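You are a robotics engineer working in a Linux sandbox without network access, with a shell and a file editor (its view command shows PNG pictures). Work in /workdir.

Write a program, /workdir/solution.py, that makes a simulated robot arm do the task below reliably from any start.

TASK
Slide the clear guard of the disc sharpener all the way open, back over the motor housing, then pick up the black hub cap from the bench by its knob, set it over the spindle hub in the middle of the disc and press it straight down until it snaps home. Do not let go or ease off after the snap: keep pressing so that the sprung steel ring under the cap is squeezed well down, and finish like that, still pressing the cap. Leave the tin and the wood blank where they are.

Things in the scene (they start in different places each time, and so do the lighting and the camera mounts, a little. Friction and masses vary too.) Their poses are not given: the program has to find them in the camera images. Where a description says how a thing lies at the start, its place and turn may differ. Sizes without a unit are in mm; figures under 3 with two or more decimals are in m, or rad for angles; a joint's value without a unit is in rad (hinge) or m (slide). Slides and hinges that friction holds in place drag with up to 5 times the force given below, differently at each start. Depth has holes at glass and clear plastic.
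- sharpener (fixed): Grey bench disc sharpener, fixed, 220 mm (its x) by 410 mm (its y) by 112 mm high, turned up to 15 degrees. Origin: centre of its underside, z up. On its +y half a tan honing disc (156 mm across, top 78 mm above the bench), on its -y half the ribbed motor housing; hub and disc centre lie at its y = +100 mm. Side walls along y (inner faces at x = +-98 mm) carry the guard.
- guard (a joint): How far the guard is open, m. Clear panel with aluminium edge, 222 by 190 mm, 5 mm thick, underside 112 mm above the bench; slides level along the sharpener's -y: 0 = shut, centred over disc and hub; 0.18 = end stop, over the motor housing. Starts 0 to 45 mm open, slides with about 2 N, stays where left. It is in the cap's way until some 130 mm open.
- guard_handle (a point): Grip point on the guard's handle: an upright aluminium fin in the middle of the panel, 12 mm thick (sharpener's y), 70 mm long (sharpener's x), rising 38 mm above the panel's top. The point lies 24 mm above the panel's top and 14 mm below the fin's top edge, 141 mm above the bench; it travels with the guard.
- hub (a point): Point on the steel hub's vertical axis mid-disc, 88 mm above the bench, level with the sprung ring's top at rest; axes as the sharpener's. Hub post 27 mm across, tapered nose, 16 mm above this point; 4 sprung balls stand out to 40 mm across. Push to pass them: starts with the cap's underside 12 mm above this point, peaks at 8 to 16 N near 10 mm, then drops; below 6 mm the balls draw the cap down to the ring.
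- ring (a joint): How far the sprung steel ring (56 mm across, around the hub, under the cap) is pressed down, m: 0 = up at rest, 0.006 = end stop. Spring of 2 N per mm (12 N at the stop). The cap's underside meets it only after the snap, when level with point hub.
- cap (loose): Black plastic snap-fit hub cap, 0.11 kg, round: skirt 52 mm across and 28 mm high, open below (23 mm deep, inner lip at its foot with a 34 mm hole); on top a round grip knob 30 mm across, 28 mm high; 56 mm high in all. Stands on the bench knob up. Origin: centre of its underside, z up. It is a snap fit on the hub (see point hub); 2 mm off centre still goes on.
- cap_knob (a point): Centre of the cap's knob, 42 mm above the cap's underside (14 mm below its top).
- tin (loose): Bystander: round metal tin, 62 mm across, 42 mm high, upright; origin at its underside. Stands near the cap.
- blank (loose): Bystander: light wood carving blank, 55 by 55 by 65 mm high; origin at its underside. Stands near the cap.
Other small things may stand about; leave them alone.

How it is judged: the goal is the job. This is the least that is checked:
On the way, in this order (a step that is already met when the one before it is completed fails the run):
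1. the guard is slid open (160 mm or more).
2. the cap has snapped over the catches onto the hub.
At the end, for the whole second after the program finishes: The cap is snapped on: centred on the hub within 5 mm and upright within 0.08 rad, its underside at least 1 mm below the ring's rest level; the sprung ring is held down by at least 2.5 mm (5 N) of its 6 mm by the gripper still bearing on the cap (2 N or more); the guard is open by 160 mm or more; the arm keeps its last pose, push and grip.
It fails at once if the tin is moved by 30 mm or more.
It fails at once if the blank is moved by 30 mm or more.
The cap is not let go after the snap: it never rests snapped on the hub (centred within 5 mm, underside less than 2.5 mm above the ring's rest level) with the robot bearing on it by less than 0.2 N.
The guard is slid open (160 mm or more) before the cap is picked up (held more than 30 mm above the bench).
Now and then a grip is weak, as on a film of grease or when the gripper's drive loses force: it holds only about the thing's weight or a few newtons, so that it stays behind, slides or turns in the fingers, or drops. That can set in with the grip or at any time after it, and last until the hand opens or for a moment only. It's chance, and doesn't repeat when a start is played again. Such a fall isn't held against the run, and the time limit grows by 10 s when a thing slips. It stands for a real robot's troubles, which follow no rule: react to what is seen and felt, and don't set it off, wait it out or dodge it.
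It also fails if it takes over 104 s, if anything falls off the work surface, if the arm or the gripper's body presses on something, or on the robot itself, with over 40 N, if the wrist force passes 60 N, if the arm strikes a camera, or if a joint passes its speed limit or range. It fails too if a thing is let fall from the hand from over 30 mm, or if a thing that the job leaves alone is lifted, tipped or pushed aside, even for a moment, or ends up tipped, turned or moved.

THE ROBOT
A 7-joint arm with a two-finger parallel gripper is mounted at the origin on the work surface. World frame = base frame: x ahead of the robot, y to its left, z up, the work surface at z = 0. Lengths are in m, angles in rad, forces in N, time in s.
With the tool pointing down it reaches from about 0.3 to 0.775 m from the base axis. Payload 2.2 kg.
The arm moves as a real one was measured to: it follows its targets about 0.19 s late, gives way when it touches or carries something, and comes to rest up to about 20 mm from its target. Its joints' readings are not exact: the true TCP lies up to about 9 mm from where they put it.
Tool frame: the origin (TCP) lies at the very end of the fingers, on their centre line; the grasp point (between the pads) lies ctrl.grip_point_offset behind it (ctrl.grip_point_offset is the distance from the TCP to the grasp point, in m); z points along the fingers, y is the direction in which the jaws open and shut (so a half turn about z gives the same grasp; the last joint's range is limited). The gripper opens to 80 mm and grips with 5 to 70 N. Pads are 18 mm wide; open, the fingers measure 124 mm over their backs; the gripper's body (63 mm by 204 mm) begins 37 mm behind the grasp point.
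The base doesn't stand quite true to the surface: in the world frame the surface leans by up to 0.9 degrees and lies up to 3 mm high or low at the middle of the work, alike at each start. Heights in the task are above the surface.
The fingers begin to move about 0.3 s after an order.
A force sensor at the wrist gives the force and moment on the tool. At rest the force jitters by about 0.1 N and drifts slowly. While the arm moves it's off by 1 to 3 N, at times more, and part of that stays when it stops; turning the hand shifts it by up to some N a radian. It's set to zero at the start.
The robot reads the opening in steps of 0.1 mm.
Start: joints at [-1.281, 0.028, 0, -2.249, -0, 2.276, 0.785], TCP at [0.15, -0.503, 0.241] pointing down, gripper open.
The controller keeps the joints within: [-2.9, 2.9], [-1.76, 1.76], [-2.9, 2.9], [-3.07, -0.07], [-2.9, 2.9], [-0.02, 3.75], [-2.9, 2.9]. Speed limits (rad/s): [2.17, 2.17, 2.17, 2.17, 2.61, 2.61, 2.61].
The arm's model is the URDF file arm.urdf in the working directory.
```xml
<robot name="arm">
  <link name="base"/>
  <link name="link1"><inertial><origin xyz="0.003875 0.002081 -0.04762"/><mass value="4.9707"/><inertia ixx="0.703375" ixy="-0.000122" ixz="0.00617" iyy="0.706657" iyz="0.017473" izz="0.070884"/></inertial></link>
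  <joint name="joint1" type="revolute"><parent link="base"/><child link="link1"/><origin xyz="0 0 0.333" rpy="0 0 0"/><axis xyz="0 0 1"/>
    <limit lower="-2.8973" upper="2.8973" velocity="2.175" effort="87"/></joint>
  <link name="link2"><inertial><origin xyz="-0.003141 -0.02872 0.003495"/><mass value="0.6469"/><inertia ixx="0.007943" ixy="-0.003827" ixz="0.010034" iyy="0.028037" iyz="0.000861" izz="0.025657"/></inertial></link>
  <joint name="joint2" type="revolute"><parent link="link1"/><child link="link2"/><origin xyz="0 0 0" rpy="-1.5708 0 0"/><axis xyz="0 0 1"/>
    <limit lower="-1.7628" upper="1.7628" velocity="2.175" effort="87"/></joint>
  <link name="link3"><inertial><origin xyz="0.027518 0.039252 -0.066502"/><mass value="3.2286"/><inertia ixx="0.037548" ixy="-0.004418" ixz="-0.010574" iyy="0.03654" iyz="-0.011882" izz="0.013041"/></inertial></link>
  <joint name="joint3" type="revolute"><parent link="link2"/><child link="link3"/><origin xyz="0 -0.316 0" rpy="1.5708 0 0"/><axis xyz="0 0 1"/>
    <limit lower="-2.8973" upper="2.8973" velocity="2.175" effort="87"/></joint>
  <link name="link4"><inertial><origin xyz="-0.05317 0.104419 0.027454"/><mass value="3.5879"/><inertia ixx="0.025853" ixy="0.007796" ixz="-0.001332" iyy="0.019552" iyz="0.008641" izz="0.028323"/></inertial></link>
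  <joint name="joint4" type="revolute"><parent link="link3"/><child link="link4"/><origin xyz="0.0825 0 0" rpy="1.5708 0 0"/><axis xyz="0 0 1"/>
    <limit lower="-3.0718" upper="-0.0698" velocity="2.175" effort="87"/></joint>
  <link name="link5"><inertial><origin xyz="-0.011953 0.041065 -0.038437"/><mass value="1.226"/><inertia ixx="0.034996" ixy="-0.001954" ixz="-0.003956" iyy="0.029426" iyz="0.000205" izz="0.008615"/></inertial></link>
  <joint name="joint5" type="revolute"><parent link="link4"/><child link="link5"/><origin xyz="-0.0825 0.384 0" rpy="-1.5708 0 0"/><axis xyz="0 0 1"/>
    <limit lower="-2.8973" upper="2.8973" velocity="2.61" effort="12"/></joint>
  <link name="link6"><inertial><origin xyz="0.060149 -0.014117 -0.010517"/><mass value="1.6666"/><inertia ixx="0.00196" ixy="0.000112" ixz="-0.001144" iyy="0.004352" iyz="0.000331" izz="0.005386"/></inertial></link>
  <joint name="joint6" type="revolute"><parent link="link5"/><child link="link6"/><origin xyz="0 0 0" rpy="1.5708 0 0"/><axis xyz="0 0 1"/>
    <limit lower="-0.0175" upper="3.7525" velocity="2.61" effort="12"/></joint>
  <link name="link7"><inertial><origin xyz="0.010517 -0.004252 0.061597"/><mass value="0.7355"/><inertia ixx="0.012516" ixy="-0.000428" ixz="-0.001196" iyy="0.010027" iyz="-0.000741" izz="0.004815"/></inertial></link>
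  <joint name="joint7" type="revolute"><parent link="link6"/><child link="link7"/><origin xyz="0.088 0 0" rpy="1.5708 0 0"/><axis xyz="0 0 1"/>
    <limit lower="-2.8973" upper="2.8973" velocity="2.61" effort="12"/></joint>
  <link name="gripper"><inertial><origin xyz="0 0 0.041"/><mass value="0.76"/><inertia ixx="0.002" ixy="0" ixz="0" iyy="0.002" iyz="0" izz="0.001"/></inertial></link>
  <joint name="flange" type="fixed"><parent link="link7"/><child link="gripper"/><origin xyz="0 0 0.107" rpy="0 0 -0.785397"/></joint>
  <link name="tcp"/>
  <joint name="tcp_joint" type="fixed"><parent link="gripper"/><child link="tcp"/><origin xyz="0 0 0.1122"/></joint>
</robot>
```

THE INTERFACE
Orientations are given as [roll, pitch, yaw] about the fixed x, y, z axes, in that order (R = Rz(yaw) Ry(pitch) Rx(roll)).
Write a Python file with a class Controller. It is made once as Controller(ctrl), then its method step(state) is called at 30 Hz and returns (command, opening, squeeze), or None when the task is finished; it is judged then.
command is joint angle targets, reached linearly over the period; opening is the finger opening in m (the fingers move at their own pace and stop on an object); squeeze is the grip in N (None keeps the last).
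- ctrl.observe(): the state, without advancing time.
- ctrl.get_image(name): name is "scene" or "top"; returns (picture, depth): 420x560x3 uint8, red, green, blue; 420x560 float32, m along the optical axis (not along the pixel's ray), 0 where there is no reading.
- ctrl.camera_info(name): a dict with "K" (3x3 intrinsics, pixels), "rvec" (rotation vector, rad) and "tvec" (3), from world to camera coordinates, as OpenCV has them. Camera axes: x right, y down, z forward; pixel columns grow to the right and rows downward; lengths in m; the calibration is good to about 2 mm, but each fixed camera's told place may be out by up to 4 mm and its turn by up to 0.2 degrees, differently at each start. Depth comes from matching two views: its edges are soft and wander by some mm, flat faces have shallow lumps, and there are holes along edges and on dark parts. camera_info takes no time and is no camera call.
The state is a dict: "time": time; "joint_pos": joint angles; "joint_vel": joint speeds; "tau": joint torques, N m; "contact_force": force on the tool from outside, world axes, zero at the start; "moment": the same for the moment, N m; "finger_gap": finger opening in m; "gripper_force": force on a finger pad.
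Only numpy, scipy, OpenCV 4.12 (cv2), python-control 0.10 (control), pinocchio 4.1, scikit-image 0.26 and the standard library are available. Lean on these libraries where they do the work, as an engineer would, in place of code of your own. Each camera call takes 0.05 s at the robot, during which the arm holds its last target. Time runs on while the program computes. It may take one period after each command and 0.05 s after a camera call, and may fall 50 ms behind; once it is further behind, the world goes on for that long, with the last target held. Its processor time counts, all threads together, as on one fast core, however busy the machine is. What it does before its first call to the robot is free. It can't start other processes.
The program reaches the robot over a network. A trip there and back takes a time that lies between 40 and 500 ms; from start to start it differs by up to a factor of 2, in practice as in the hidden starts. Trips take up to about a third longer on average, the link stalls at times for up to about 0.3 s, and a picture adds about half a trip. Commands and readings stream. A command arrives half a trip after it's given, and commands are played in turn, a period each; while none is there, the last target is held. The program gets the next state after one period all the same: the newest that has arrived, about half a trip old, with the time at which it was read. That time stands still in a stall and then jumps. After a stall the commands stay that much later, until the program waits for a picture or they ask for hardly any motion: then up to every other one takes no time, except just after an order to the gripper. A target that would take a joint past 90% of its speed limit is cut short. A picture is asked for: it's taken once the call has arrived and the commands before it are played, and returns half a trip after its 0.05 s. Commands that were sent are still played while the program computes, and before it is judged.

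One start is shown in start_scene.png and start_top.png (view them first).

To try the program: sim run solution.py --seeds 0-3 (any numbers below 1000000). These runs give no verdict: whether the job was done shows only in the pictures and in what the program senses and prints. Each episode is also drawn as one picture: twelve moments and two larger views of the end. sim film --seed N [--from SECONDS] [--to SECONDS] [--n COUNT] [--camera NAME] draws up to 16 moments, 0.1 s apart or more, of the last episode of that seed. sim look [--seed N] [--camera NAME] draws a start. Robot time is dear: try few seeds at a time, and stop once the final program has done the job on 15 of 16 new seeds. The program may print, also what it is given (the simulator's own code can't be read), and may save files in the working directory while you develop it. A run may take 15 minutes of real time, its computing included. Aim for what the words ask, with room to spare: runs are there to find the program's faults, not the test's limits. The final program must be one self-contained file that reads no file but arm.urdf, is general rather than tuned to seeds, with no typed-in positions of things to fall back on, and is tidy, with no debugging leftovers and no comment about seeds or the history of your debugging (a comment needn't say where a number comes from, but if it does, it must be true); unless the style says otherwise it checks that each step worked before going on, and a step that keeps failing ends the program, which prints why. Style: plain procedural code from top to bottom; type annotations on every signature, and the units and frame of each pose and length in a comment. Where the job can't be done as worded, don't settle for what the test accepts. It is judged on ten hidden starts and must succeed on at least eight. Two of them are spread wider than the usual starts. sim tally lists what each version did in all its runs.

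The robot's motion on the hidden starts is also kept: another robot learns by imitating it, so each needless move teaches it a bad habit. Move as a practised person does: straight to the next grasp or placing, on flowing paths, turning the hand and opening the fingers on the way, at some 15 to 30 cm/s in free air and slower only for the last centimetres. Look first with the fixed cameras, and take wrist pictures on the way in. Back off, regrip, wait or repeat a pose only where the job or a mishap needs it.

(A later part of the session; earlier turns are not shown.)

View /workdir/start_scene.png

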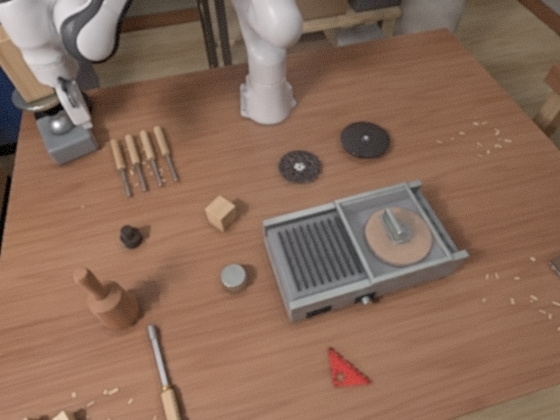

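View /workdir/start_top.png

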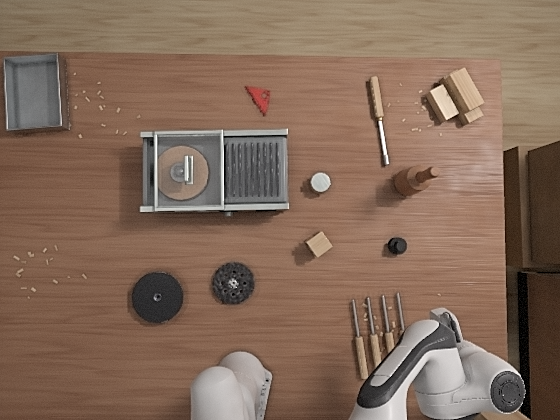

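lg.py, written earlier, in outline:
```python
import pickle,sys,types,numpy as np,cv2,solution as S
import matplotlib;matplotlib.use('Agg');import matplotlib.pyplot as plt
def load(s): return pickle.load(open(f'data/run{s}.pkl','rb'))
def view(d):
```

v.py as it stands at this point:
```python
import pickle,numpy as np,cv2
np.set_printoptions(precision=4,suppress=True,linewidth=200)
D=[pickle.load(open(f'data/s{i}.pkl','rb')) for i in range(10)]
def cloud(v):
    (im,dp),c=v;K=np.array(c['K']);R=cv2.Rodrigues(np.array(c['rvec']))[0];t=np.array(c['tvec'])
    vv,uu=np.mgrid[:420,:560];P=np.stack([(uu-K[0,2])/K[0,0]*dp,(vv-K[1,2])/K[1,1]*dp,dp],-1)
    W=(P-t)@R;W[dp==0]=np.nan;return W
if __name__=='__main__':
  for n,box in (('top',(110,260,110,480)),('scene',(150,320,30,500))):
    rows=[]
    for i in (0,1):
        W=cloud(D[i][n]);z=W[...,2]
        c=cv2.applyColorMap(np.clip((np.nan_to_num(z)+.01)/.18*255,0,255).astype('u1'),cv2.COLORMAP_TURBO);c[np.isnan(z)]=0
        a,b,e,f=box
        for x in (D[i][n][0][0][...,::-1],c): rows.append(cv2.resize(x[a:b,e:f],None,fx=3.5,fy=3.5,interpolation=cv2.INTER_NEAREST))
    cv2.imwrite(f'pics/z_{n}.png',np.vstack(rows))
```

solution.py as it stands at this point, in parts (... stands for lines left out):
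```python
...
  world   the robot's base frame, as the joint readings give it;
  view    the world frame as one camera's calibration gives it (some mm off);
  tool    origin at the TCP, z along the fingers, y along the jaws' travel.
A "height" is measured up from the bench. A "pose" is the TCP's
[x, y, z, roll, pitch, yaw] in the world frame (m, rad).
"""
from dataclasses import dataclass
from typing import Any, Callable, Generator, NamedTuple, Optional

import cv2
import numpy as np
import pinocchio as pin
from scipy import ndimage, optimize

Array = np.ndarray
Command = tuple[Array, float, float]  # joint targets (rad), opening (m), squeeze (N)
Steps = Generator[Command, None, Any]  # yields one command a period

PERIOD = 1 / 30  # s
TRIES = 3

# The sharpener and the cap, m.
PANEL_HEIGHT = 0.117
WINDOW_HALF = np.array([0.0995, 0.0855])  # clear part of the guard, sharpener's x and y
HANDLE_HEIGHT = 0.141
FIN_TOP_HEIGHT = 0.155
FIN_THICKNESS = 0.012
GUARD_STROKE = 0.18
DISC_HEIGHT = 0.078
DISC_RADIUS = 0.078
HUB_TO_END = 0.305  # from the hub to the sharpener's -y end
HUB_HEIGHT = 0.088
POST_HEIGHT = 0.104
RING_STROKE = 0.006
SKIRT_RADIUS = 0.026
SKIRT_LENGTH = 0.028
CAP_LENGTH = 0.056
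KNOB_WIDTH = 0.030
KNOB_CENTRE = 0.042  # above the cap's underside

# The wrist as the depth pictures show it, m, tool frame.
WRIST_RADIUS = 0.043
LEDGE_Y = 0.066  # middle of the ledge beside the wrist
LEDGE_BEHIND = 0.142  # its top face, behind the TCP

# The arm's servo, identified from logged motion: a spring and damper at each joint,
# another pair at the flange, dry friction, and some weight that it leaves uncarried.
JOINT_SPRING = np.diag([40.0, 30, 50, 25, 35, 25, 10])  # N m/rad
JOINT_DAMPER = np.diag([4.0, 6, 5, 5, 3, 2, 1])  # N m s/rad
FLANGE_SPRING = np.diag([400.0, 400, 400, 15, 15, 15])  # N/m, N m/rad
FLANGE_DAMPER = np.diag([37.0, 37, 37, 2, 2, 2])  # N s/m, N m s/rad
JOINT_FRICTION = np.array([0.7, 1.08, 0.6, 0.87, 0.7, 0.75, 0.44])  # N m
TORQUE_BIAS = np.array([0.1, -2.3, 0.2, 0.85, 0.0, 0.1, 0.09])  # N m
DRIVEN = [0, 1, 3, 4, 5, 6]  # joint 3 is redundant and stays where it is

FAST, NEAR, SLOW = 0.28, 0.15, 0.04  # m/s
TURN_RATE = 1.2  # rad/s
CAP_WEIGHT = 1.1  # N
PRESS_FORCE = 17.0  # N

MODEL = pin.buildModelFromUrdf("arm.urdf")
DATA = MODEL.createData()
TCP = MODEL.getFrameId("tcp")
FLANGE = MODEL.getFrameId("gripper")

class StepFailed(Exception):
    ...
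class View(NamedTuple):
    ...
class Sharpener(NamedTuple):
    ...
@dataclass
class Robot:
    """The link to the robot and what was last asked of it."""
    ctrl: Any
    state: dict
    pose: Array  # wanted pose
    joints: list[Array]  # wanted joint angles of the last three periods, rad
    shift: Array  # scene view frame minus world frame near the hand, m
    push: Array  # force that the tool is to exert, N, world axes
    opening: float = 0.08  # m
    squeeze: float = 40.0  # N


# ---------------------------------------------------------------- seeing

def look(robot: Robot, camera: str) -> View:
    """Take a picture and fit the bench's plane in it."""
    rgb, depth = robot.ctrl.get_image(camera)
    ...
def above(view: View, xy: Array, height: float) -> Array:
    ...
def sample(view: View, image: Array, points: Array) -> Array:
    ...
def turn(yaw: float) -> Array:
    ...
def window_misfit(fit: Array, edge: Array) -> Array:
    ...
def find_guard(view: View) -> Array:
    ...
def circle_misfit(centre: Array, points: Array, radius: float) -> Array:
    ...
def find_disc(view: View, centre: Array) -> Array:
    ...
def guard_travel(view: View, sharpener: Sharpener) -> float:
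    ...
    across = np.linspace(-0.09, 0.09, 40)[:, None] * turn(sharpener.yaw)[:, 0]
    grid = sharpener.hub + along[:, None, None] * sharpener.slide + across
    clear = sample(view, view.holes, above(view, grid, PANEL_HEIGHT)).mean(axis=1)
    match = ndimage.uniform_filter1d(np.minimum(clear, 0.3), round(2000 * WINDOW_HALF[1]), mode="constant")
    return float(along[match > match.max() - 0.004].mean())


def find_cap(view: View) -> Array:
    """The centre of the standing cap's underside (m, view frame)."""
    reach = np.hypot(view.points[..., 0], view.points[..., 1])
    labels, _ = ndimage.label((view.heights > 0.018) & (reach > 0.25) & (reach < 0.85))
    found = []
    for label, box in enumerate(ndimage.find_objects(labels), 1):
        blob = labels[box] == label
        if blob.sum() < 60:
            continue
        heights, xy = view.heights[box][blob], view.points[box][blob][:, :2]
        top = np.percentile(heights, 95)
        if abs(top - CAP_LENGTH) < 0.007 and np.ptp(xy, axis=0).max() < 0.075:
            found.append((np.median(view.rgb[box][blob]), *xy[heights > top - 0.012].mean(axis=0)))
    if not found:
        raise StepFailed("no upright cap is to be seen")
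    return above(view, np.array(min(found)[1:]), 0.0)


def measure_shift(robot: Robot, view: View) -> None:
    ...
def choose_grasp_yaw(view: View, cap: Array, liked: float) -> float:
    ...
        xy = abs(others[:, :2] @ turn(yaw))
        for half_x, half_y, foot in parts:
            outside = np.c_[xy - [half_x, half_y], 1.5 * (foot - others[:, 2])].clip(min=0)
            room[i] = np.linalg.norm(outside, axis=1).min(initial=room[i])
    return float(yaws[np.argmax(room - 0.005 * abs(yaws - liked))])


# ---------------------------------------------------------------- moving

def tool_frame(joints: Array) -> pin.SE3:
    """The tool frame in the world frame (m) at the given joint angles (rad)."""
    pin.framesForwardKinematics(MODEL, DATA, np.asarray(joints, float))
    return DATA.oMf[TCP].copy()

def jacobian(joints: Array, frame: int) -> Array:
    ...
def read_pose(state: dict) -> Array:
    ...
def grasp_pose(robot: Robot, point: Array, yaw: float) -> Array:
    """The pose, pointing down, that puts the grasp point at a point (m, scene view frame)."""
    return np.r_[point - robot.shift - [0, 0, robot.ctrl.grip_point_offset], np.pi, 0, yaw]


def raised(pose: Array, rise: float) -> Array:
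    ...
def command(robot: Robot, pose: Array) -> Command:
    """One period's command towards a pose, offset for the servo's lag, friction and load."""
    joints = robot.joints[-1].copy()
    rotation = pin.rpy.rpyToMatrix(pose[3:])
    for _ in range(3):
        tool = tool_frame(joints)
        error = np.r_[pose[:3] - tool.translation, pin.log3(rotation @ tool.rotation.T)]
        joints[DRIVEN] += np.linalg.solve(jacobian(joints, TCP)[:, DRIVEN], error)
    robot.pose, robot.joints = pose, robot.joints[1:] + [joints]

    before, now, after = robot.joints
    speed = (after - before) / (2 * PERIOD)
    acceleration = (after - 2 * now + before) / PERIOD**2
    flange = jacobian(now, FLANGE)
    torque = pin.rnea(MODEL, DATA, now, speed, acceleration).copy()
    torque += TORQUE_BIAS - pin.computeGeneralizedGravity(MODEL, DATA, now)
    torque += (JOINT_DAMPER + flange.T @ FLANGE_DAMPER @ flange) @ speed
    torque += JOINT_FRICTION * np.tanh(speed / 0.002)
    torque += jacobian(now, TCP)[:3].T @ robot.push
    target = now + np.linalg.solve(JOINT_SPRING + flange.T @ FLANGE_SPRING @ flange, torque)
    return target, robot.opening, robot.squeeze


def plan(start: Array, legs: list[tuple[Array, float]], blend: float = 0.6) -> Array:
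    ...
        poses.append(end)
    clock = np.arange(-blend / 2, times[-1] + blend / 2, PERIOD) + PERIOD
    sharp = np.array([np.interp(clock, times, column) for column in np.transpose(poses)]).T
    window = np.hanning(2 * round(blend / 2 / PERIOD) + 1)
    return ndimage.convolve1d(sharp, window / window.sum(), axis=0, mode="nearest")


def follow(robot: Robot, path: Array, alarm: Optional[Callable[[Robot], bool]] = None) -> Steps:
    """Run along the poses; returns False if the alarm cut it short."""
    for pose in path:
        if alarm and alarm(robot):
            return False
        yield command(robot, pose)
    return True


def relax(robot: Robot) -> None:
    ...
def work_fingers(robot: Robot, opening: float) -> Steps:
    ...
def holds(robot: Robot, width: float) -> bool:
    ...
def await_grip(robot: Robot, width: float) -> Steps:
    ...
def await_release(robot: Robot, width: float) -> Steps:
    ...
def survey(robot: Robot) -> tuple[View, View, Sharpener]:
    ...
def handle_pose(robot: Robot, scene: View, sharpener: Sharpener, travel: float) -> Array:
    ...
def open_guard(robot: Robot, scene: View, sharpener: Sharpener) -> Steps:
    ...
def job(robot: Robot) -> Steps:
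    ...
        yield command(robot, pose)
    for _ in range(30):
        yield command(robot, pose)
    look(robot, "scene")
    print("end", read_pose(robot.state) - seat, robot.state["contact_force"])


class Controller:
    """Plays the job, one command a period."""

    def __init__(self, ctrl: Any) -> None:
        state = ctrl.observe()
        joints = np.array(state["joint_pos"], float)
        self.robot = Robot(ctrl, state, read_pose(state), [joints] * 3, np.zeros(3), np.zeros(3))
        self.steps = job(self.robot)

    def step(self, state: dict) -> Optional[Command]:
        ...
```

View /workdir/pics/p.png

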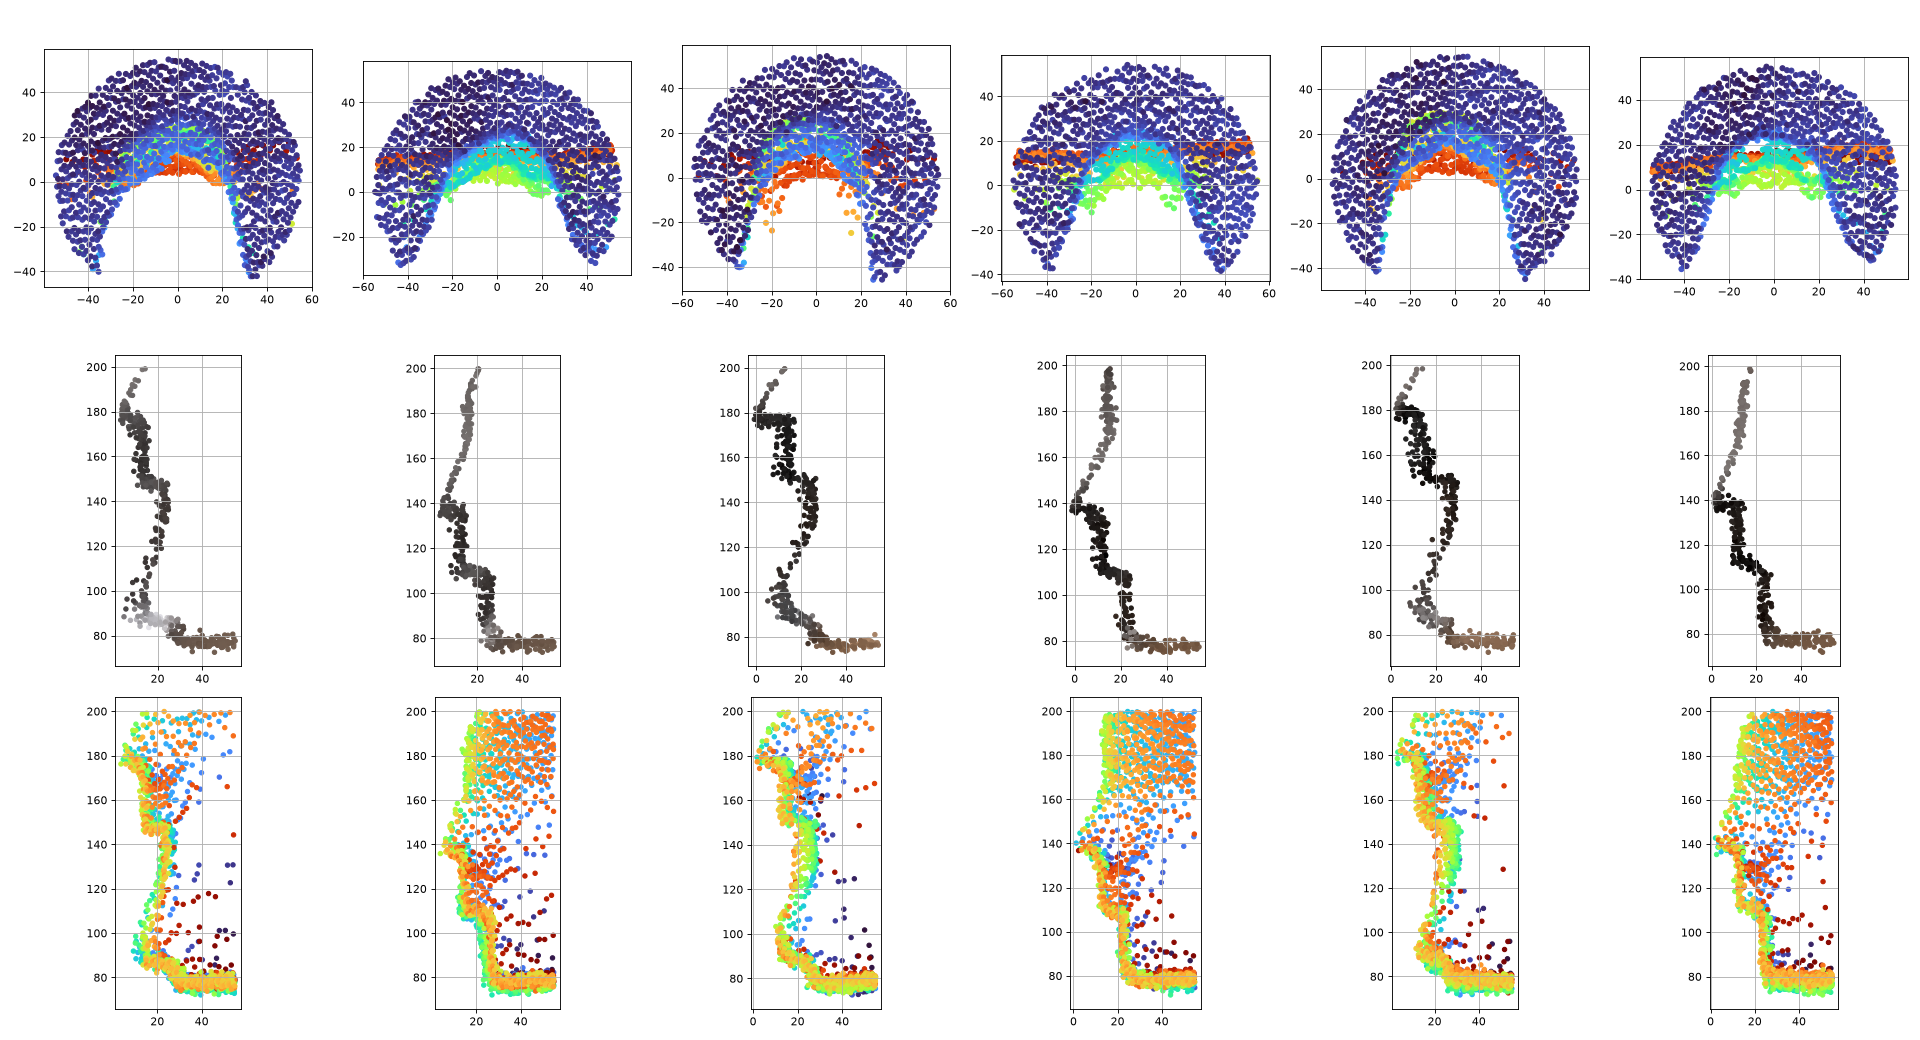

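```bash
cd /workdir; cp solution.py v1.py; cat > edit.py <<'E'
s=open('v1.py').read()
def rep(a,b):
    global s
    assert s.count(a)==1,a
    s=s.replace(a,b)
def block(a,b,new):
    global s
    i=s.index(a);j=s.index(b,i);s=s[:i]+new+s[j:]
rep("from typing import Any, Callable, Generator","from typing import Any, Generator")
rep("import ndimage, optimize","import ndimage, optimize, spatial")
block("# The sharpener and the cap, m.","# The arm's servo",'''# The sharpener and the cap, m.
PANEL_HEIGHT = 0.117
WINDOW_HALF = np.array([0.0995, 0.0855])  # clear part of the guard, sharpener's x and y
HANDLE_HEIGHT = 0.144  # where the fin is gripped
FIN_THICKNESS = 0.012
GUARD_STROKE = 0.18
DISC_HEIGHT = 0.078
DISC_RADIUS = 0.078
RING_HEIGHT = 0.088  # at rest
SEAT_HEIGHT = 0.082  # the cap's underside with the ring at its end stop
CATCH_RISE = 0.018  # above the seat, where the cap meets the sprung balls
CLEAR_RISE = 0.036  # above the seat, where the cap is well clear of the hub's post
SKIRT_RADIUS = 0.026
SKIRT_LENGTH = 0.028
CAP_LENGTH = 0.056
KNOB_WIDTH = 0.030
KNOB_CENTRE = 0.042  # above the cap's underside

# The hand, m, tool frame; wrist and ledge as the depth pictures show them.
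BODY_BEHIND = 0.046  # from the TCP to the gripper's body
WRIST_RADIUS = 0.043
LEDGE_Y = 0.066  # middle of the ledge beside the wrist
LEDGE_BEHIND = 0.148  # from the TCP to the ledge's top face
OPENING = 0.056  # of the fingers, on the way to a grasp

''')
rep('''FAST, NEAR, SLOW = 0.28, 0.15, 0.04  # m/s''','''FAST, NEAR, SLOW = 0.28, 0.16, 0.028  # m/s''')
rep("PRESS_FORCE = 17.0  # N","PRESS_FORCE = 16.0  # N; the ring reaches its end stop at 12 N\nSQUEEZE = 45.0  # N")
rep('''    shift: Array  # scene view frame minus world frame near the hand, m
''','''    sightings: list[tuple[Array, Array]]  # (world xy, scene view frame minus world frame there), m
''')
rep('''    opening: float = 0.08  # m
    squeeze: float = 40.0  # N
''','''    opening: float = OPENING  # m
''')
rep("robot.opening, robot.squeeze","robot.opening, SQUEEZE")
block("def find_cap(","# ---------------------------------------------------------------- moving",'''def cap_misfit(underside: Array, points: Array) -> Array:
    """Signed distances of points from an upright cap with this underside centre (m, one frame)."""
    radius = np.linalg.norm(points[:, :2] - underside[:2], axis=1)
    rise = points[:, 2] - underside[2]
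    skirt = np.maximum(radius - SKIRT_RADIUS, rise - SKIRT_LENGTH)
    knob = np.maximum(radius - KNOB_WIDTH / 2, rise - CAP_LENGTH)
    return np.minimum(skirt, knob)


def fit_cap(points: Array, underside: Array) -> tuple[float, Array]:
    """Fit an upright cap to points, from a guess at its underside centre (m, view frame).

    Returns the share of points that fit, in the worse of knob and skirt, and the centre.
    """
    for _ in range(2):
        local = points - underside
        near = points[(np.hypot(local[:, 0], local[:, 1]) < SKIRT_RADIUS + 0.008)
                      & (local[:, 2] > 0.01) & (local[:, 2] < CAP_LENGTH + 0.012)]
        if len(near) < 80:
            return 0.0, underside
        fit = optimize.least_squares(cap_misfit, underside, args=(near,), loss="cauchy", f_scale=0.002, max_nfev=8)
        underside = fit.x
    upper = near[:, 2] > underside[2] + SKIRT_LENGTH + 0.005
    good = abs(fit.fun) < 0.004
    return min(good[part].sum() / max(part.sum(), 50) for part in (upper, ~upper)), underside


def find_cap(view: View) -> Optional[Array]:
    """The underside centre (m, view frame) of the cap, if it is seen standing upright anywhere."""
    reach = np.hypot(view.points[..., 0], view.points[..., 1])
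    raised_up = (view.heights > 0.008) & (view.heights < 0.2) & (reach > 0.27) & (reach < 0.82)
    red = cv2.blur(view.rgb[..., 0], (3, 3))
    dark = red < 0.8 * np.median(red[abs(view.heights) < 0.004][::20])
    relief = cv2.blur(np.where(raised_up, view.heights, 0.0), (5, 5))
    # A knob shows as a dark, narrow peak.
    peaks = (relief == cv2.dilate(relief, np.ones((11, 11)))) & (relief > CAP_LENGTH - 0.01)
    peaks &= raised_up & dark & (cv2.morphologyEx(relief, cv2.MORPH_TOPHAT, np.ones((21, 21))) > 0.018)
    points = view.points[raised_up]
    best, found = 0.7, None
    for peak in view.points[peaks]:
        share, underside = fit_cap(points, peak - [0, 0, CAP_LENGTH])
        if share > best:
            best, found = share, underside
    return found


def find_cap_on_hub(view: View, sharpener: Sharpener) -> Optional[Array]:
    """The underside centre (m, view frame) of the cap, if it is seen upright on or over the hub."""
    points = view.points[np.linalg.norm(view.points[..., :2] - sharpener.hub, axis=-1) < 0.06]
    best, found = 0.5, None
    for rise in (0.0, 0.012, 0.024):  # m above the seat
        share, underside = fit_cap(points, above(view, sharpener.hub, SEAT_HEIGHT + rise))
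        if share > best:
            best, found = share, underside
    return found


def map_obstacles(top: View, guard: Array, guard_move: Array, cap: Array) -> Array:
    """Points (m, view frame) on all but the cap, as they will be once the guard is open.

    guard is its [x, y, yaw] now (m, rad), guard_move the xy way it has left to go (m).
    """
    points = top.points[(top.heights > 0.015) & (top.heights < 0.23)]
    points = points[np.hypot(points[:, 0], points[:, 1]) > 0.2]  # not the robot's base
    points = points[np.linalg.norm(points[:, :2] - cap[:2], axis=1) > SKIRT_RADIUS + 0.012]
    inside = np.all(abs((points[:, :2] - guard[:2]) @ turn(guard[2])) < [0.09, 0.1], axis=1)
    points[inside & (points[:, 2] > RING_HEIGHT), :2] += guard_move
    return points


def shift_at(robot: Robot, xy: Array) -> Array:
    """Scene view frame minus world frame (m) near xy (m), from the nearest sightings of the hand."""
    weights = [1 / (np.sum((place - xy) ** 2) + 0.1**2) ** 2 for place, _ in robot.sightings]
    return np.average([shift for _, shift in robot.sightings], axis=0, weights=weights)


def sight_hand(robot: Robot) -> View:
    """Take a scene picture, and note how far the wrist in it is from where the readings put it."""
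    view = look(robot, "scene")
    tool = tool_frame(robot.state["joint_pos"])
    column = np.all(abs(view.points[..., :2] - tool.translation[:2]) < 0.1, axis=-1)
    local = (view.points[column] - tool.translation) @ tool.rotation  # m, tool frame
    xy, behind = local[:, :2], -local[:, 2]
    radius = np.linalg.norm(xy, axis=1)
    to_eye = ((view.eye - tool.translation) @ tool.rotation)[:2]
    facing = xy @ to_eye > 0.55 * radius * np.linalg.norm(to_eye)
    round_part = (abs(behind - 0.165) < 0.01) | (abs(behind - 0.232) < 0.018)
    wrist = xy[facing & round_part & (radius < WRIST_RADIUS + 0.018)]
    if len(wrist) > 100:
        axis = optimize.least_squares(circle_misfit, [0, 0], args=(wrist, WRIST_RADIUS),
                                      loss="cauchy", f_scale=0.001).x
        shift = shift_at(robot, tool.translation[:2])
        shift[:2] = tool.rotation[:2, :2] @ axis
        ledge = np.all(abs(xy - axis - [0, LEDGE_Y]) < [0.018, 0.01], axis=1) & (abs(behind - LEDGE_BEHIND) < 0.025)
        if to_eye[1] > 0 and ledge.sum() > 100:
            shift[2] = np.median(behind[ledge]) - LEDGE_BEHIND
        robot.sightings.append((tool.translation[:2].copy(), shift))
    return view


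def choose_grasp_yaw(obstacles: Array, cap: Array, liked: float) -> float:
    """The yaw (rad) nearest the liked one with room for the hand at the cap (m, scene view frame)."""
    others = obstacles - cap
    others = others[np.hypot(others[:, 0], others[:, 1]) < 0.15]
    # Fingers and body: half x, half y (tool frame), and their foot above the cap's underside, m.
    parts = ((0.012, OPENING / 2 + 0.022, KNOB_CENTRE - 0.009), (0.032, 0.102, KNOB_CENTRE + 0.037))
    yaws = liked + np.radians(np.arange(-90, 91, 5))
    room = np.full(len(yaws), 0.03)  # m; more than this is of no use
    for i, yaw in enumerate(yaws):
        xy = abs(others[:, :2] @ turn(yaw))
        for half_x, half_y, foot in parts:
            outside = np.c_[xy - [half_x, half_y], 1.5 * (foot - others[:, 2])].clip(min=0)
            room[i] = np.linalg.norm(outside, axis=1).min(initial=room[i])
    last_joint = np.pi / 4 + np.arctan2(cap[1], cap[0]) - yaws
    room[abs(last_joint) > 2.7] = 0.0
    if room.max() < 0.003:
        raise StepFailed("there is no room for the hand at the cap")
    return float(yaws[np.argmax(room * (1 - 0.15 * abs(yaws - liked)))])


''')
rep("np.r_[point - robot.shift - [0","np.r_[point - shift_at(robot, point[:2]) - [0")
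block("def follow(","class Controller:",'''def route(start: Array, end: Array, obstacles: Array, hang: float) -> list[tuple[Array, float]]:
    """Legs of a low arch from one pose to just above another.

    It clears the obstacles (m, scene view frame) with a load that hangs hang (m) below the TCP.
    """
    shares = np.linspace(0, 1, 21)
    needed = np.full(len(shares), min(start[2], end[2]))  # m, least z of the TCP
    for i, share in enumerate(shares):
        distance = np.linalg.norm(obstacles[:, :2] - (start + share * (end - start))[:2], axis=1)
        under_fingers = obstacles[distance < 0.06, 2].max(initial=0.0) + hang
        under_body = obstacles[distance < 0.125, 2].max(initial=0.0) - BODY_BEHIND
        needed[i] = max(needed[i], max(under_fingers, under_body) + 0.03)
    needed[0] = max(needed[0], start[2] + 1.5 * hang)
    needed[-1] = max(needed[-1], end[2] + 0.065)
    outline = np.r_[np.c_[shares, needed], [[0, -1], [1, -1]]]
    legs = []
    for i in sorted(spatial.ConvexHull(outline).vertices)[:-2]:
        pose = start + shares[i] * (end - start)
        pose[2] = needed[i]
        legs.append((pose, NEAR if i == 0 and needed[0] - start[2] < 0.08 else FAST))
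    return legs


def hold(robot: Robot, duration: float) -> Steps:
    """Keep the wanted pose and push for a time (s)."""
    for _ in range(round(duration / PERIOD)):
        yield command(robot, robot.pose)


def brake(robot: Robot, step: Array) -> Steps:
    """Come smoothly to rest from moving by step (a difference of poses) each period."""
    for share in np.linspace(1, 0, 8):
        yield command(robot, robot.pose + share * step)


def relax(robot: Robot) -> None:
    """Stop pushing: take the place where the arm is as the wanted one."""
    robot.pose = read_pose(robot.state)
    robot.joints = [np.array(robot.state["joint_pos"], float)] * 3
    robot.push = np.zeros(3)


def holds(robot: Robot, width: float) -> bool:
    """Whether the fingers stand at this width (m)."""
    return abs(robot.state["finger_gap"] - width) < 0.004


def grasp(robot: Robot, legs: list[tuple[Array, float]], width: float) -> Steps:
    """Run along the legs and shut the fingers; returns whether they grip a thing of this width (m)."""
    path = plan(robot.pose, legs)
    for i, pose in enumerate(path):
        robot.opening = OPENING if i < len(path) - FINGER_LEAD else 0.0
        yield command(robot, pose)
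    sight_hand(robot)
    firm = 0
    for _ in range(round(1.2 / PERIOD)):
        yield command(robot, robot.pose)
        firm = firm + 1 if holds(robot, width) and robot.state["gripper_force"] > SQUEEZE / 2 else 0
        if firm == 2:
            return True
    return False


def release(robot: Robot, width: float) -> Steps:
    """Open the fingers until they are off a thing of this width (m)."""
    robot.opening = OPENING
    for _ in range(round(2.5 / PERIOD)):
        yield command(robot, robot.pose)
        if robot.state["finger_gap"] > width + 0.002:
            relax(robot)
            return
    raise StepFailed("the fingers do not open")


# ---------------------------------------------------------------- the job

def survey(robot: Robot) -> tuple[View, Sharpener, Array, Array]:
    """The scene view, the sharpener, the cap's underside centre and the obstacles (m, scene view frame)."""
    for _ in range(TRIES):
        top, scene = look(robot, "top"), look(robot, "scene")
        top_guard, scene_guard = find_guard(top), find_guard(scene)
        top_cap, cap = find_cap(top), find_cap(scene)
        if top_cap is not None or cap is not None:
            break
    else:
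        raise StepFailed("the cap is not to be seen")
    top_to_scene = above(scene, scene_guard[:2], 0.0) - above(top, top_guard[:2], 0.0)  # m
    # Until the hand has been sighted, the truth is taken to lie midway between the cameras.
    robot.sightings.append((np.zeros(2), top_to_scene / 2))
    cap = top_cap + top_to_scene if cap is None else cap

    yaw = (top_guard[2] + scene_guard[2]) / 2
    slide = -turn(yaw)[:, 1]
    disc = find_disc(top, top_guard[:2] - 0.022 * slide)
    obstacles = map_obstacles(top, top_guard, disc + GUARD_STROKE * slide - top_guard[:2], cap - top_to_scene)
    return scene, Sharpener(disc + top_to_scene[:2], yaw, slide), cap, obstacles + top_to_scene


def handle_pose(robot: Robot, scene: View, sharpener: Sharpener, travel: float) -> Array:
    """The pose that grips the fin when the guard is open by travel (m)."""
    point = above(scene, sharpener.hub + travel * sharpener.slide, HANDLE_HEIGHT)
    return grasp_pose(robot, point, sharpener.yaw)


def slide_guard(robot: Robot, scene: View, sharpener: Sharpener, idle_force: Array) -> Steps:
    """Draw the gripped fin gently against its end stop; idle_force is the unloaded wrist's reading (N)."""
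    way = np.r_[sharpener.slide, scene.bench[:2] @ sharpener.slide, 0, 0, 0]  # change of pose per m
    left = (handle_pose(robot, scene, sharpener, GUARD_STROKE) - robot.pose) @ way  # m
    path = plan(robot.pose, [(robot.pose + max(left - 0.006, 0) * way, NEAR),
                             (robot.pose + (left + 0.006) * way, SLOW)])
    for i, pose in enumerate(path):
        drag = np.clip((idle_force - robot.state["contact_force"]) @ way[:3], 0, 10)  # N
        robot.push += 0.15 * (drag * way[:3] - robot.push)
        robot.opening = 0.0 if i < len(path) - FINGER_LEAD else OPENING
        yield command(robot, pose)
    robot.push = np.zeros(3)
    yield command(robot, robot.pose)


def open_guard(robot: Robot, scene: View, sharpener: Sharpener, obstacles: Array) -> Steps:
    """Grip the fin, slide the guard to its end stop and let go."""
    travel = guard_travel(scene, sharpener)
    for _ in range(TRIES):
        handle = handle_pose(robot, scene, sharpener, travel)
        astride = np.linalg.norm((handle - robot.pose)[:3]) < OPENING / 2
        legs = [] if astride else route(robot.pose, handle, obstacles, 0.0)
        idle_force = yield from reach_for(robot, legs + [(handle, NEAR)])
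        if (yield from await_grip(robot, FIN_THICKNESS)):
            yield from slide_guard(robot, scene, sharpener, idle_force)
        travel = guard_travel(sight_hand(robot), sharpener)
        yield from release(robot, FIN_THICKNESS)
        print(f"The guard is {travel * 1000:.0f} mm open.")
        if travel > GUARD_STROKE - 0.005:
            return
    raise StepFailed("the guard does not slide all the way open")


def carry_and_press(robot: Robot, legs: list[tuple[Array, float]], seat: Array) -> Steps:
    """Carry the cap along the legs, then press it straight down to the seat pose without a stop.

    Returns False, with the arm at rest, if the cap leaves the fingers on the way.
    """
    path = plan(robot.pose, legs + [(raised(seat, CLEAR_RISE), NEAR), (seat, SLOW)])
    descent = np.flatnonzero(path[:, 2] > seat[2] + CATCH_RISE)[-1]
    robot.push = np.array([0, 0, CAP_WEIGHT])
    for pose in path[:descent]:
        if not holds(robot, KNOB_WIDTH):
            robot.push = np.zeros(3)
            robot.opening = OPENING
            yield from brake(robot, pose - robot.pose)
            return False
        yield command(robot, pose)
    for pose in path[descent:]:
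        robot.push[2] = np.interp(pose[2] - seat[2], [0, CATCH_RISE], [-PRESS_FORCE, CAP_WEIGHT])
        yield command(robot, pose)
    yield from hold(robot, 0.2)
    return True


def bear_down(robot: Robot) -> Steps:
    """Add to the push until the wrist feels enough to hold the ring at its end stop."""
    for _ in range(TRIES):
        force = robot.state["contact_force"][2]  # N
        if force > PRESS_FORCE - 3:
            print(f"The cap is snapped on and held down with {force:.0f} N.")
            return
        for _ in range(10):
            robot.push[2] -= min(PRESS_FORCE - force, 6) / 10
            yield command(robot, robot.pose)
        yield from hold(robot, 0.8)
    raise StepFailed("the push on the cap does not build up")


def mount_cap(robot: Robot, scene: View, sharpener: Sharpener, cap: Array, obstacles: Array, yaw: float) -> Steps:
    """Bring the cap, just gripped at cap (m, scene view frame), onto the hub with the hand at yaw (rad).

    Returns whether it is home, with the hand still pressing it; if not, the hand has lost it.
    """
    # The jaws centre the cap along the tool's y; along x and z it stays as it was gripped.
    gripped = read_pose(robot.state)
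    offset = gripped[:3] - grasp_pose(robot, cap, gripped[5])[:3]  # m, world axes
    seat = grasp_pose(robot, above(scene, sharpener.hub, SEAT_HEIGHT + offset[2]), yaw)
    seat[:2] += (offset[:2] @ turn(gripped[5])[:, 0]) * turn(yaw)[:, 0]
    legs = route(robot.pose, seat, obstacles, KNOB_CENTRE)
    for _ in range(TRIES):
        if not (yield from carry_and_press(robot, legs, seat)):
            return False
        view = look(robot, "scene")
        seen = find_cap_on_hub(view, sharpener)
        if seen is not None and seen[2] < above(view, sharpener.hub, RING_HEIGHT + 0.002)[2]:
            return True
        print("The cap has not snapped on.")
        relax(robot)
        legs = [(raised(robot.pose, 0.025), NEAR)]
        if seen is not None:
            seat[:2] = robot.pose[:2] + sharpener.hub - seen[:2]
        legs.append((np.r_[seat[:2], legs[0][0][2], seat[3:]], SLOW))
    yield from hold(robot, 0.2)
    raise StepFailed("the cap does not snap onto the hub")


def find_lost_cap(robot: Robot, scene: View) -> Steps:
    """Returns the slipped cap's underside centre (m, scene view frame); moves aside if the hand hides it."""
    for _ in range(TRIES):
        cap = find_cap(look(robot, "scene"))
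        if cap is not None:
            return cap
        away = robot.pose[:2] - scene.eye[:2]
        up = np.r_[robot.pose[:2], max(robot.pose[2], 0.23), robot.pose[3:]]
        aside = up.copy()
        aside[:2] += 0.08 * away / np.linalg.norm(away)
        aside[:2] *= max(1.0, 0.33 / np.linalg.norm(aside[:2]))
        for pose in plan(robot.pose, [(up, FAST), (aside, FAST)]):
            yield command(robot, pose)
    raise StepFailed("the cap slipped and is not to be seen standing upright")


def job(robot: Robot) -> Steps:
    """The whole job, from the first look to the last press."""
    scene, sharpener, cap, obstacles = survey(robot)
    yield from open_guard(robot, scene, sharpener, obstacles)

    # With its broad side to the scene camera, the hand leaves the cap on the hub in sight.
    to_eye = scene.eye[:2] - sharpener.hub
    hub_yaw = np.arctan2(to_eye[1], to_eye[0])  # rad
    for _ in range(TRIES + 1):
        yaw = choose_grasp_yaw(obstacles, cap, (robot.pose[5] + hub_yaw) / 2)
        knob = grasp_pose(robot, cap + [0, 0, KNOB_CENTRE], yaw)
        legs = route(robot.pose, knob, obstacles, 0.0)
        yield from reach_for(robot, legs + [(raised(knob, 0.04), FAST), (knob, NEAR)])
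        if not (yield from await_grip(robot, KNOB_WIDTH)):
            print("The grip on the cap is not firm.")
            yield from release(robot, KNOB_WIDTH)
        elif (yield from mount_cap(robot, scene, sharpener, cap, obstacles, hub_yaw)):
            yield from bear_down(robot)
            return
        else:
            print("The cap slipped out of the fingers.")
        cap = yield from find_lost_cap(robot, scene)
    raise StepFailed("the cap keeps slipping out of the fingers")


''')
block("def grasp(robot","    firm = 0",'''def reach_for(robot: Robot, legs: list[tuple[Array, float]]) -> Steps:
    """Run along the legs so that the fingers start to shut on arrival; returns the idle wrist force (N)."""
    path = plan(robot.pose, legs)
    for i, pose in enumerate(path):
        robot.opening = OPENING if i < len(path) - FINGER_LEAD else 0.0
        yield command(robot, pose)
    sight_hand(robot)
    return np.array(robot.state["contact_force"])


def await_grip(robot: Robot, width: float) -> Steps:
    """Let the fingers shut; returns whether they firmly grip a thing of this width (m)."""
''')
rep("TRIES = 3\n","FINGER_LEAD = 8  # periods by which an order to the fingers comes before the end of a move\nTRIES = 3\n")
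rep("[joints] * 3, np.zeros(3), np.zeros(3))","[joints] * 3, [], np.zeros(3))")
open('solution.py','w').write(s)
E
python3 edit.py; cat > t1.py <<'E'
from lg import *
import time
from v import D
old=S.fit_cap;sc=[]
def f(p,u):
    r=old(p,u);sc.append(round(float(r[0]),2));return r
S.fit_cap=f
for i,d in enumerate(D):
    for n in ('top','top2','scene','scene2'):
        t=time.process_time();v=view(dict(img=d[n][0],info=d[n][1],st=None))[1];t1=time.process_time();sc.clear();c=S.find_cap(v)
        print(i,n,None if c is None else np.r_[c[:2],c[2]-S.above(v,c[:2],0.)[2]]*1e3,sorted(sc)[::-1],'%.3f %.3f'%(t1-t,time.process_time()-t1))
def sharp(pics):
    old=S.look;vs=iter([view(p)[1] for p in pics[:2]]);S.look=lambda r,c:next(vs)
    out=S.survey(types.SimpleNamespace(sightings=[]));S.look=old;return out
for s in range(3):
    L,pics=load(s);scene,sh,cap,ob=sharp(pics);print(len(ob))
    for d in pics[1:]:
        v=view(d)[1];sc.clear();c=S.find_cap(v);print(s,None if c is None else c*1e3,sorted(sc)[::-1],end=' | ');sc.clear();c=S.find_cap_on_hub(v,sh);print(None if c is None else (c-S.above(v,sh.hub,0.))*1e3,sc)
E
OMP_NUM_THREADS=1 python3 t1.py
```

```text
0 top [ 507.3579 -240.6341   -0.4401] [0.94] 0.035 0.024
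0 top2 [ 508.0695 -241.2417    0.2089] [0.91, 0.32, 0.0, 0.0, 0.0] 0.020 0.029
0 scene [ 498.572  -242.1632    0.3776] [0.96, 0.49, 0.2, 0.16, 0.0, 0.0] 0.011 0.035
0 scene2 [ 498.9843 -242.0229   -0.0757] [0.97, 0.2, 0.2, 0.2, 0.0] 0.018 0.037
1 top [ 452.5792 -133.4981   -1.7241] [0.91] 0.010 0.019
1 top2 [ 454.1635 -133.8072   -1.6722] [0.88] 0.012 0.019
1 scene [ 453.5451 -137.1347    0.082 ] [0.93, 0.44, 0.37, 0.26, 0.0, 0.0] 0.012 0.037
1 scene2 [ 453.8599 -136.9241   -0.6506] [0.95, 0.38, 0.32, 0.0, 0.0] 0.011 0.036
2 top [ 631.2004 -186.1592   -0.3307] [0.9, 0.0, 0.0] 0.011 0.020
2 top2 [ 629.5855 -184.6863   -1.5051] [0.88, 0.0] 0.012 0.018
2 scene [ 620.5363 -183.0223   -0.2495] [0.92, 0.43, 0.38, 0.0] 0.011 0.031
2 scene2 [ 620.5719 -183.8723    0.1983] [0.93, 0.44, 0.42, 0.1] 0.010 0.037
3 top [ 505.4425 -221.5117   -0.2048] [0.87, 0.0, 0.0] 0.009 0.018
3 top2 [ 505.5211 -221.8241    1.232 ] [0.92] 0.011 0.017
3 scene [ 504.1336 -220.0429    1.1276] [0.94, 0.32, 0.26, 0.0, 0.0] 0.013 0.032
3 scene2 [ 504.8458 -219.8035    0.802 ] [0.92, 0.16, 0.0, 0.0, 0.0] 0.010 0.036
4 top [ 493.2418 -444.7028   -0.4131] [0.94, 0.38, 0.31, 0.3] 0.011 0.037
4 top2 [ 492.4088 -444.2744   -1.0681] [0.84, 0.44, 0.0, 0.0] 0.010 0.038
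4 scene [ 493.6574 -441.1845   -0.3781] [0.93, 0.32, 0.0, 0.0] 0.011 0.028
4 scene2 [ 493.9841 -441.9521   -0.7312] [0.93, 0.42, 0.4] 0.011 0.030
5 top [ 481.8618 -407.9951    0.5444] [0.85, 0.0, 0.0] 0.009 0.021
5 top2 [ 481.6091 -407.8922   -2.212 ] [0.92, 0.0, 0.0, 0.0] 0.011 0.021
5 scene [ 485.3705 -406.2262   -0.6283] [0.95, 0.48, 0.29, 0.24] 0.010 0.036
5 scene2 [ 485.047  -407.1791   -1.0215] [0.94, 0.46, 0.41, 0.22] 0.011 0.036
6 top [ 438.5449 -414.7374   -0.682 ] [0.87, 0.26] 0.009 0.026
6 top2 [ 437.9033 -415.7671   -1.8478] [0.88] 0.009 0.017
6 scene [ 443.5366 -411.3072   -2.0576] [0.93, 0.0, 0.0, 0.0] 0.011 0.020
6 scene2 [ 443.5532 -410.8846   -1.9786] [0.94, 0.44, 0.44, 0.28, 0.0, 0.0] 0.010 0.037
7 top [ 617.2417 -355.5691   -0.1917] [0.9] 0.009 0.019
7 top2 [ 617.7941 -355.2229   -1.3834] [0.92, 0.0, 0.0] 0.010 0.019
7 scene [ 613.9469 -353.5396    0.3871] [0.95, 0.42, 0.36, 0.3, 0.0, 0.0] 0.011 0.037
7 scene2 [ 613.3156 -352.3632    0.9664] [0.93, 0.41, 0.38, 0.0, 0.0, 0.0] 0.012 0.034
8 top [ 362.7081 -437.7216    0.3824] [0.83, 0.36, 0.35, 0.34, 0.34, 0.33, 0.31, 0.31, 0.0] 0.010 0.063
8 top2 [ 364.3927 -436.7736   -0.5424] [0.84, 0.46, 0.36, 0.31, 0.3] 0.011 0.040
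8 scene None [0.52, 0.32, 0.27, 0.0] 0.010 0.038
8 scene2 None [0.5, 0.47, 0.0, 0.0] 0.011 0.034
9 top [ 450.5303 -166.2179   -0.687 ] [0.83, 0.36, 0.34, 0.0] 0.011 0.037
9 top2 [ 450.6744 -166.2972   -0.1323] [0.81, 0.32, 0.0, 0.0] 0.013 0.027
9 scene [ 441.156  -164.3118   -0.523 ] [0.94, 0.28, 0.18, 0.0, 0.0, 0.0, 0.0] 0.011 0.031
9 scene2 [ 441.2083 -163.8015   -0.9643] [0.9, 0.44, 0.27, 0.0, 0.0, 0.0, 0.0] 0.010 0.034
16198
0 [ 498.6596 -242.5027    5.6172] [0.95, 0.48, 0.4, 0.22, 0.2, 0.2] | None [0.0, 0.0, 0.0]
0 [ 499.6553 -241.4967    5.6334] [0.92, 0.37, 0.36, 0.0, 0.0, 0.0, 0.0, 0.0] | None [0.0, 0.0, 0.4]
0 [ 499.9634 -242.3494    5.7457] [0.94, 0.49, 0.37, 0.22, 0.2, 0.1, 0.0, 0.0, 0.0] | [ 1.6341  0.8905 60.1325] [0.52, 0.0, 0.0]
0 None [0.53, 0.5, 0.46, 0.06, 0.0, 0.0, 0.0, 0.0, 0.0, 0.0] | None [0.48, 0.0, 0.0]
0 None [0.61, 0.36, 0.0, 0.0] | [ -1.9525  -0.2287 120.8035] [0.46, 0.48, 0.62]
0 None [0.53, 0.47, 0.41, 0.39, 0.0, 0.0] | [ 0.5507  1.8847 81.9641] [0.58, 0.39, 0.34]
16353
1 [ 454.2248 -137.4162    0.4117] [0.95, 0.37, 0.34, 0.0] | None [0.37, 0.49, 0.02]
1 [ 453.6288 -137.141    -0.5939] [0.96, 0.45, 0.37, 0.36, 0.36, 0.0] | [19.4403 -2.7607 94.4957] [0.61, 0.61, 0.28]
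1 [ 453.8594 -137.9711   -0.1566] [0.94, 0.69, 0.66, 0.5, 0.32, 0.32, 0.28, 0.2, 0.0, 0.0, 0.0, 0.0] | None [0.5, 0.0, 0.0]
1 None [0.47, 0.46, 0.38, 0.26, 0.0, 0.0, 0.0, 0.0, 0.0] | [-0.5544 -0.4685 60.3128] [0.5, 0.0, 0.0]
1 None [0.61, 0.61, 0.42, 0.42, 0.37, 0.3, 0.0, 0.0, 0.0, 0.0, 0.0, 0.0] | [ -2.6041  -1.4518 122.0818] [0.53, 0.53, 0.6]
1 None [0.53, 0.51, 0.47, 0.47, 0.45, 0.45, 0.38, 0.26, 0.0, 0.0] | [-2.1911  2.4988 82.0511] [0.59, 0.48, 0.21]
16037
2 [ 620.4999 -183.2301   -0.4936] [0.94, 0.46, 0.31, 0.0, 0.0] | None [0.0, 0.0, 0.0]
2 [ 620.1558 -183.6657   -0.284 ] [0.93, 0.45, 0.44, 0.44, 0.43, 0.39, 0.36, 0.0, 0.0, 0.0] | None [0.0, 0.24, 0.1]
2 [ 619.8241 -183.8432    0.2499] [0.93, 0.6, 0.51, 0.49, 0.47, 0.44, 0.43, 0.31, 0.29, 0.24, 0.24, 0.1, 0.0, 0.0] | [ 1.4764  1.3534 59.9874] [0.56, 0.0, 0.0]
2 None [0.37, 0.32, 0.31, 0.28, 0.0, 0.0] | [ 0.0281 -0.692  60.4263] [0.6, 0.0, 0.0]
2 None [0.63, 0.61, 0.59, 0.45, 0.45, 0.44, 0.43, 0.3, 0.3, 0.25, 0.24, 0.24, 0.23, 0.22, 0.08, 0.02, 0.0, 0.0, 0.0, 0.0, 0.0, 0.0, 0.0] | [ -1.3795  -3.0803 122.1913] [0.5, 0.71, 0.63]
2 None [0.64, 0.52, 0.5, 0.48, 0.48, 0.46, 0.44, 0.43, 0.4, 0.37, 0.27, 0.27, 0.24, 0.22, 0.22, 0.19, 0.14, 0.08, 0.04, 0.0, 0.0] | [-2.3319  0.5726 83.9539] [0.61, 0.38, 0.39]
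```

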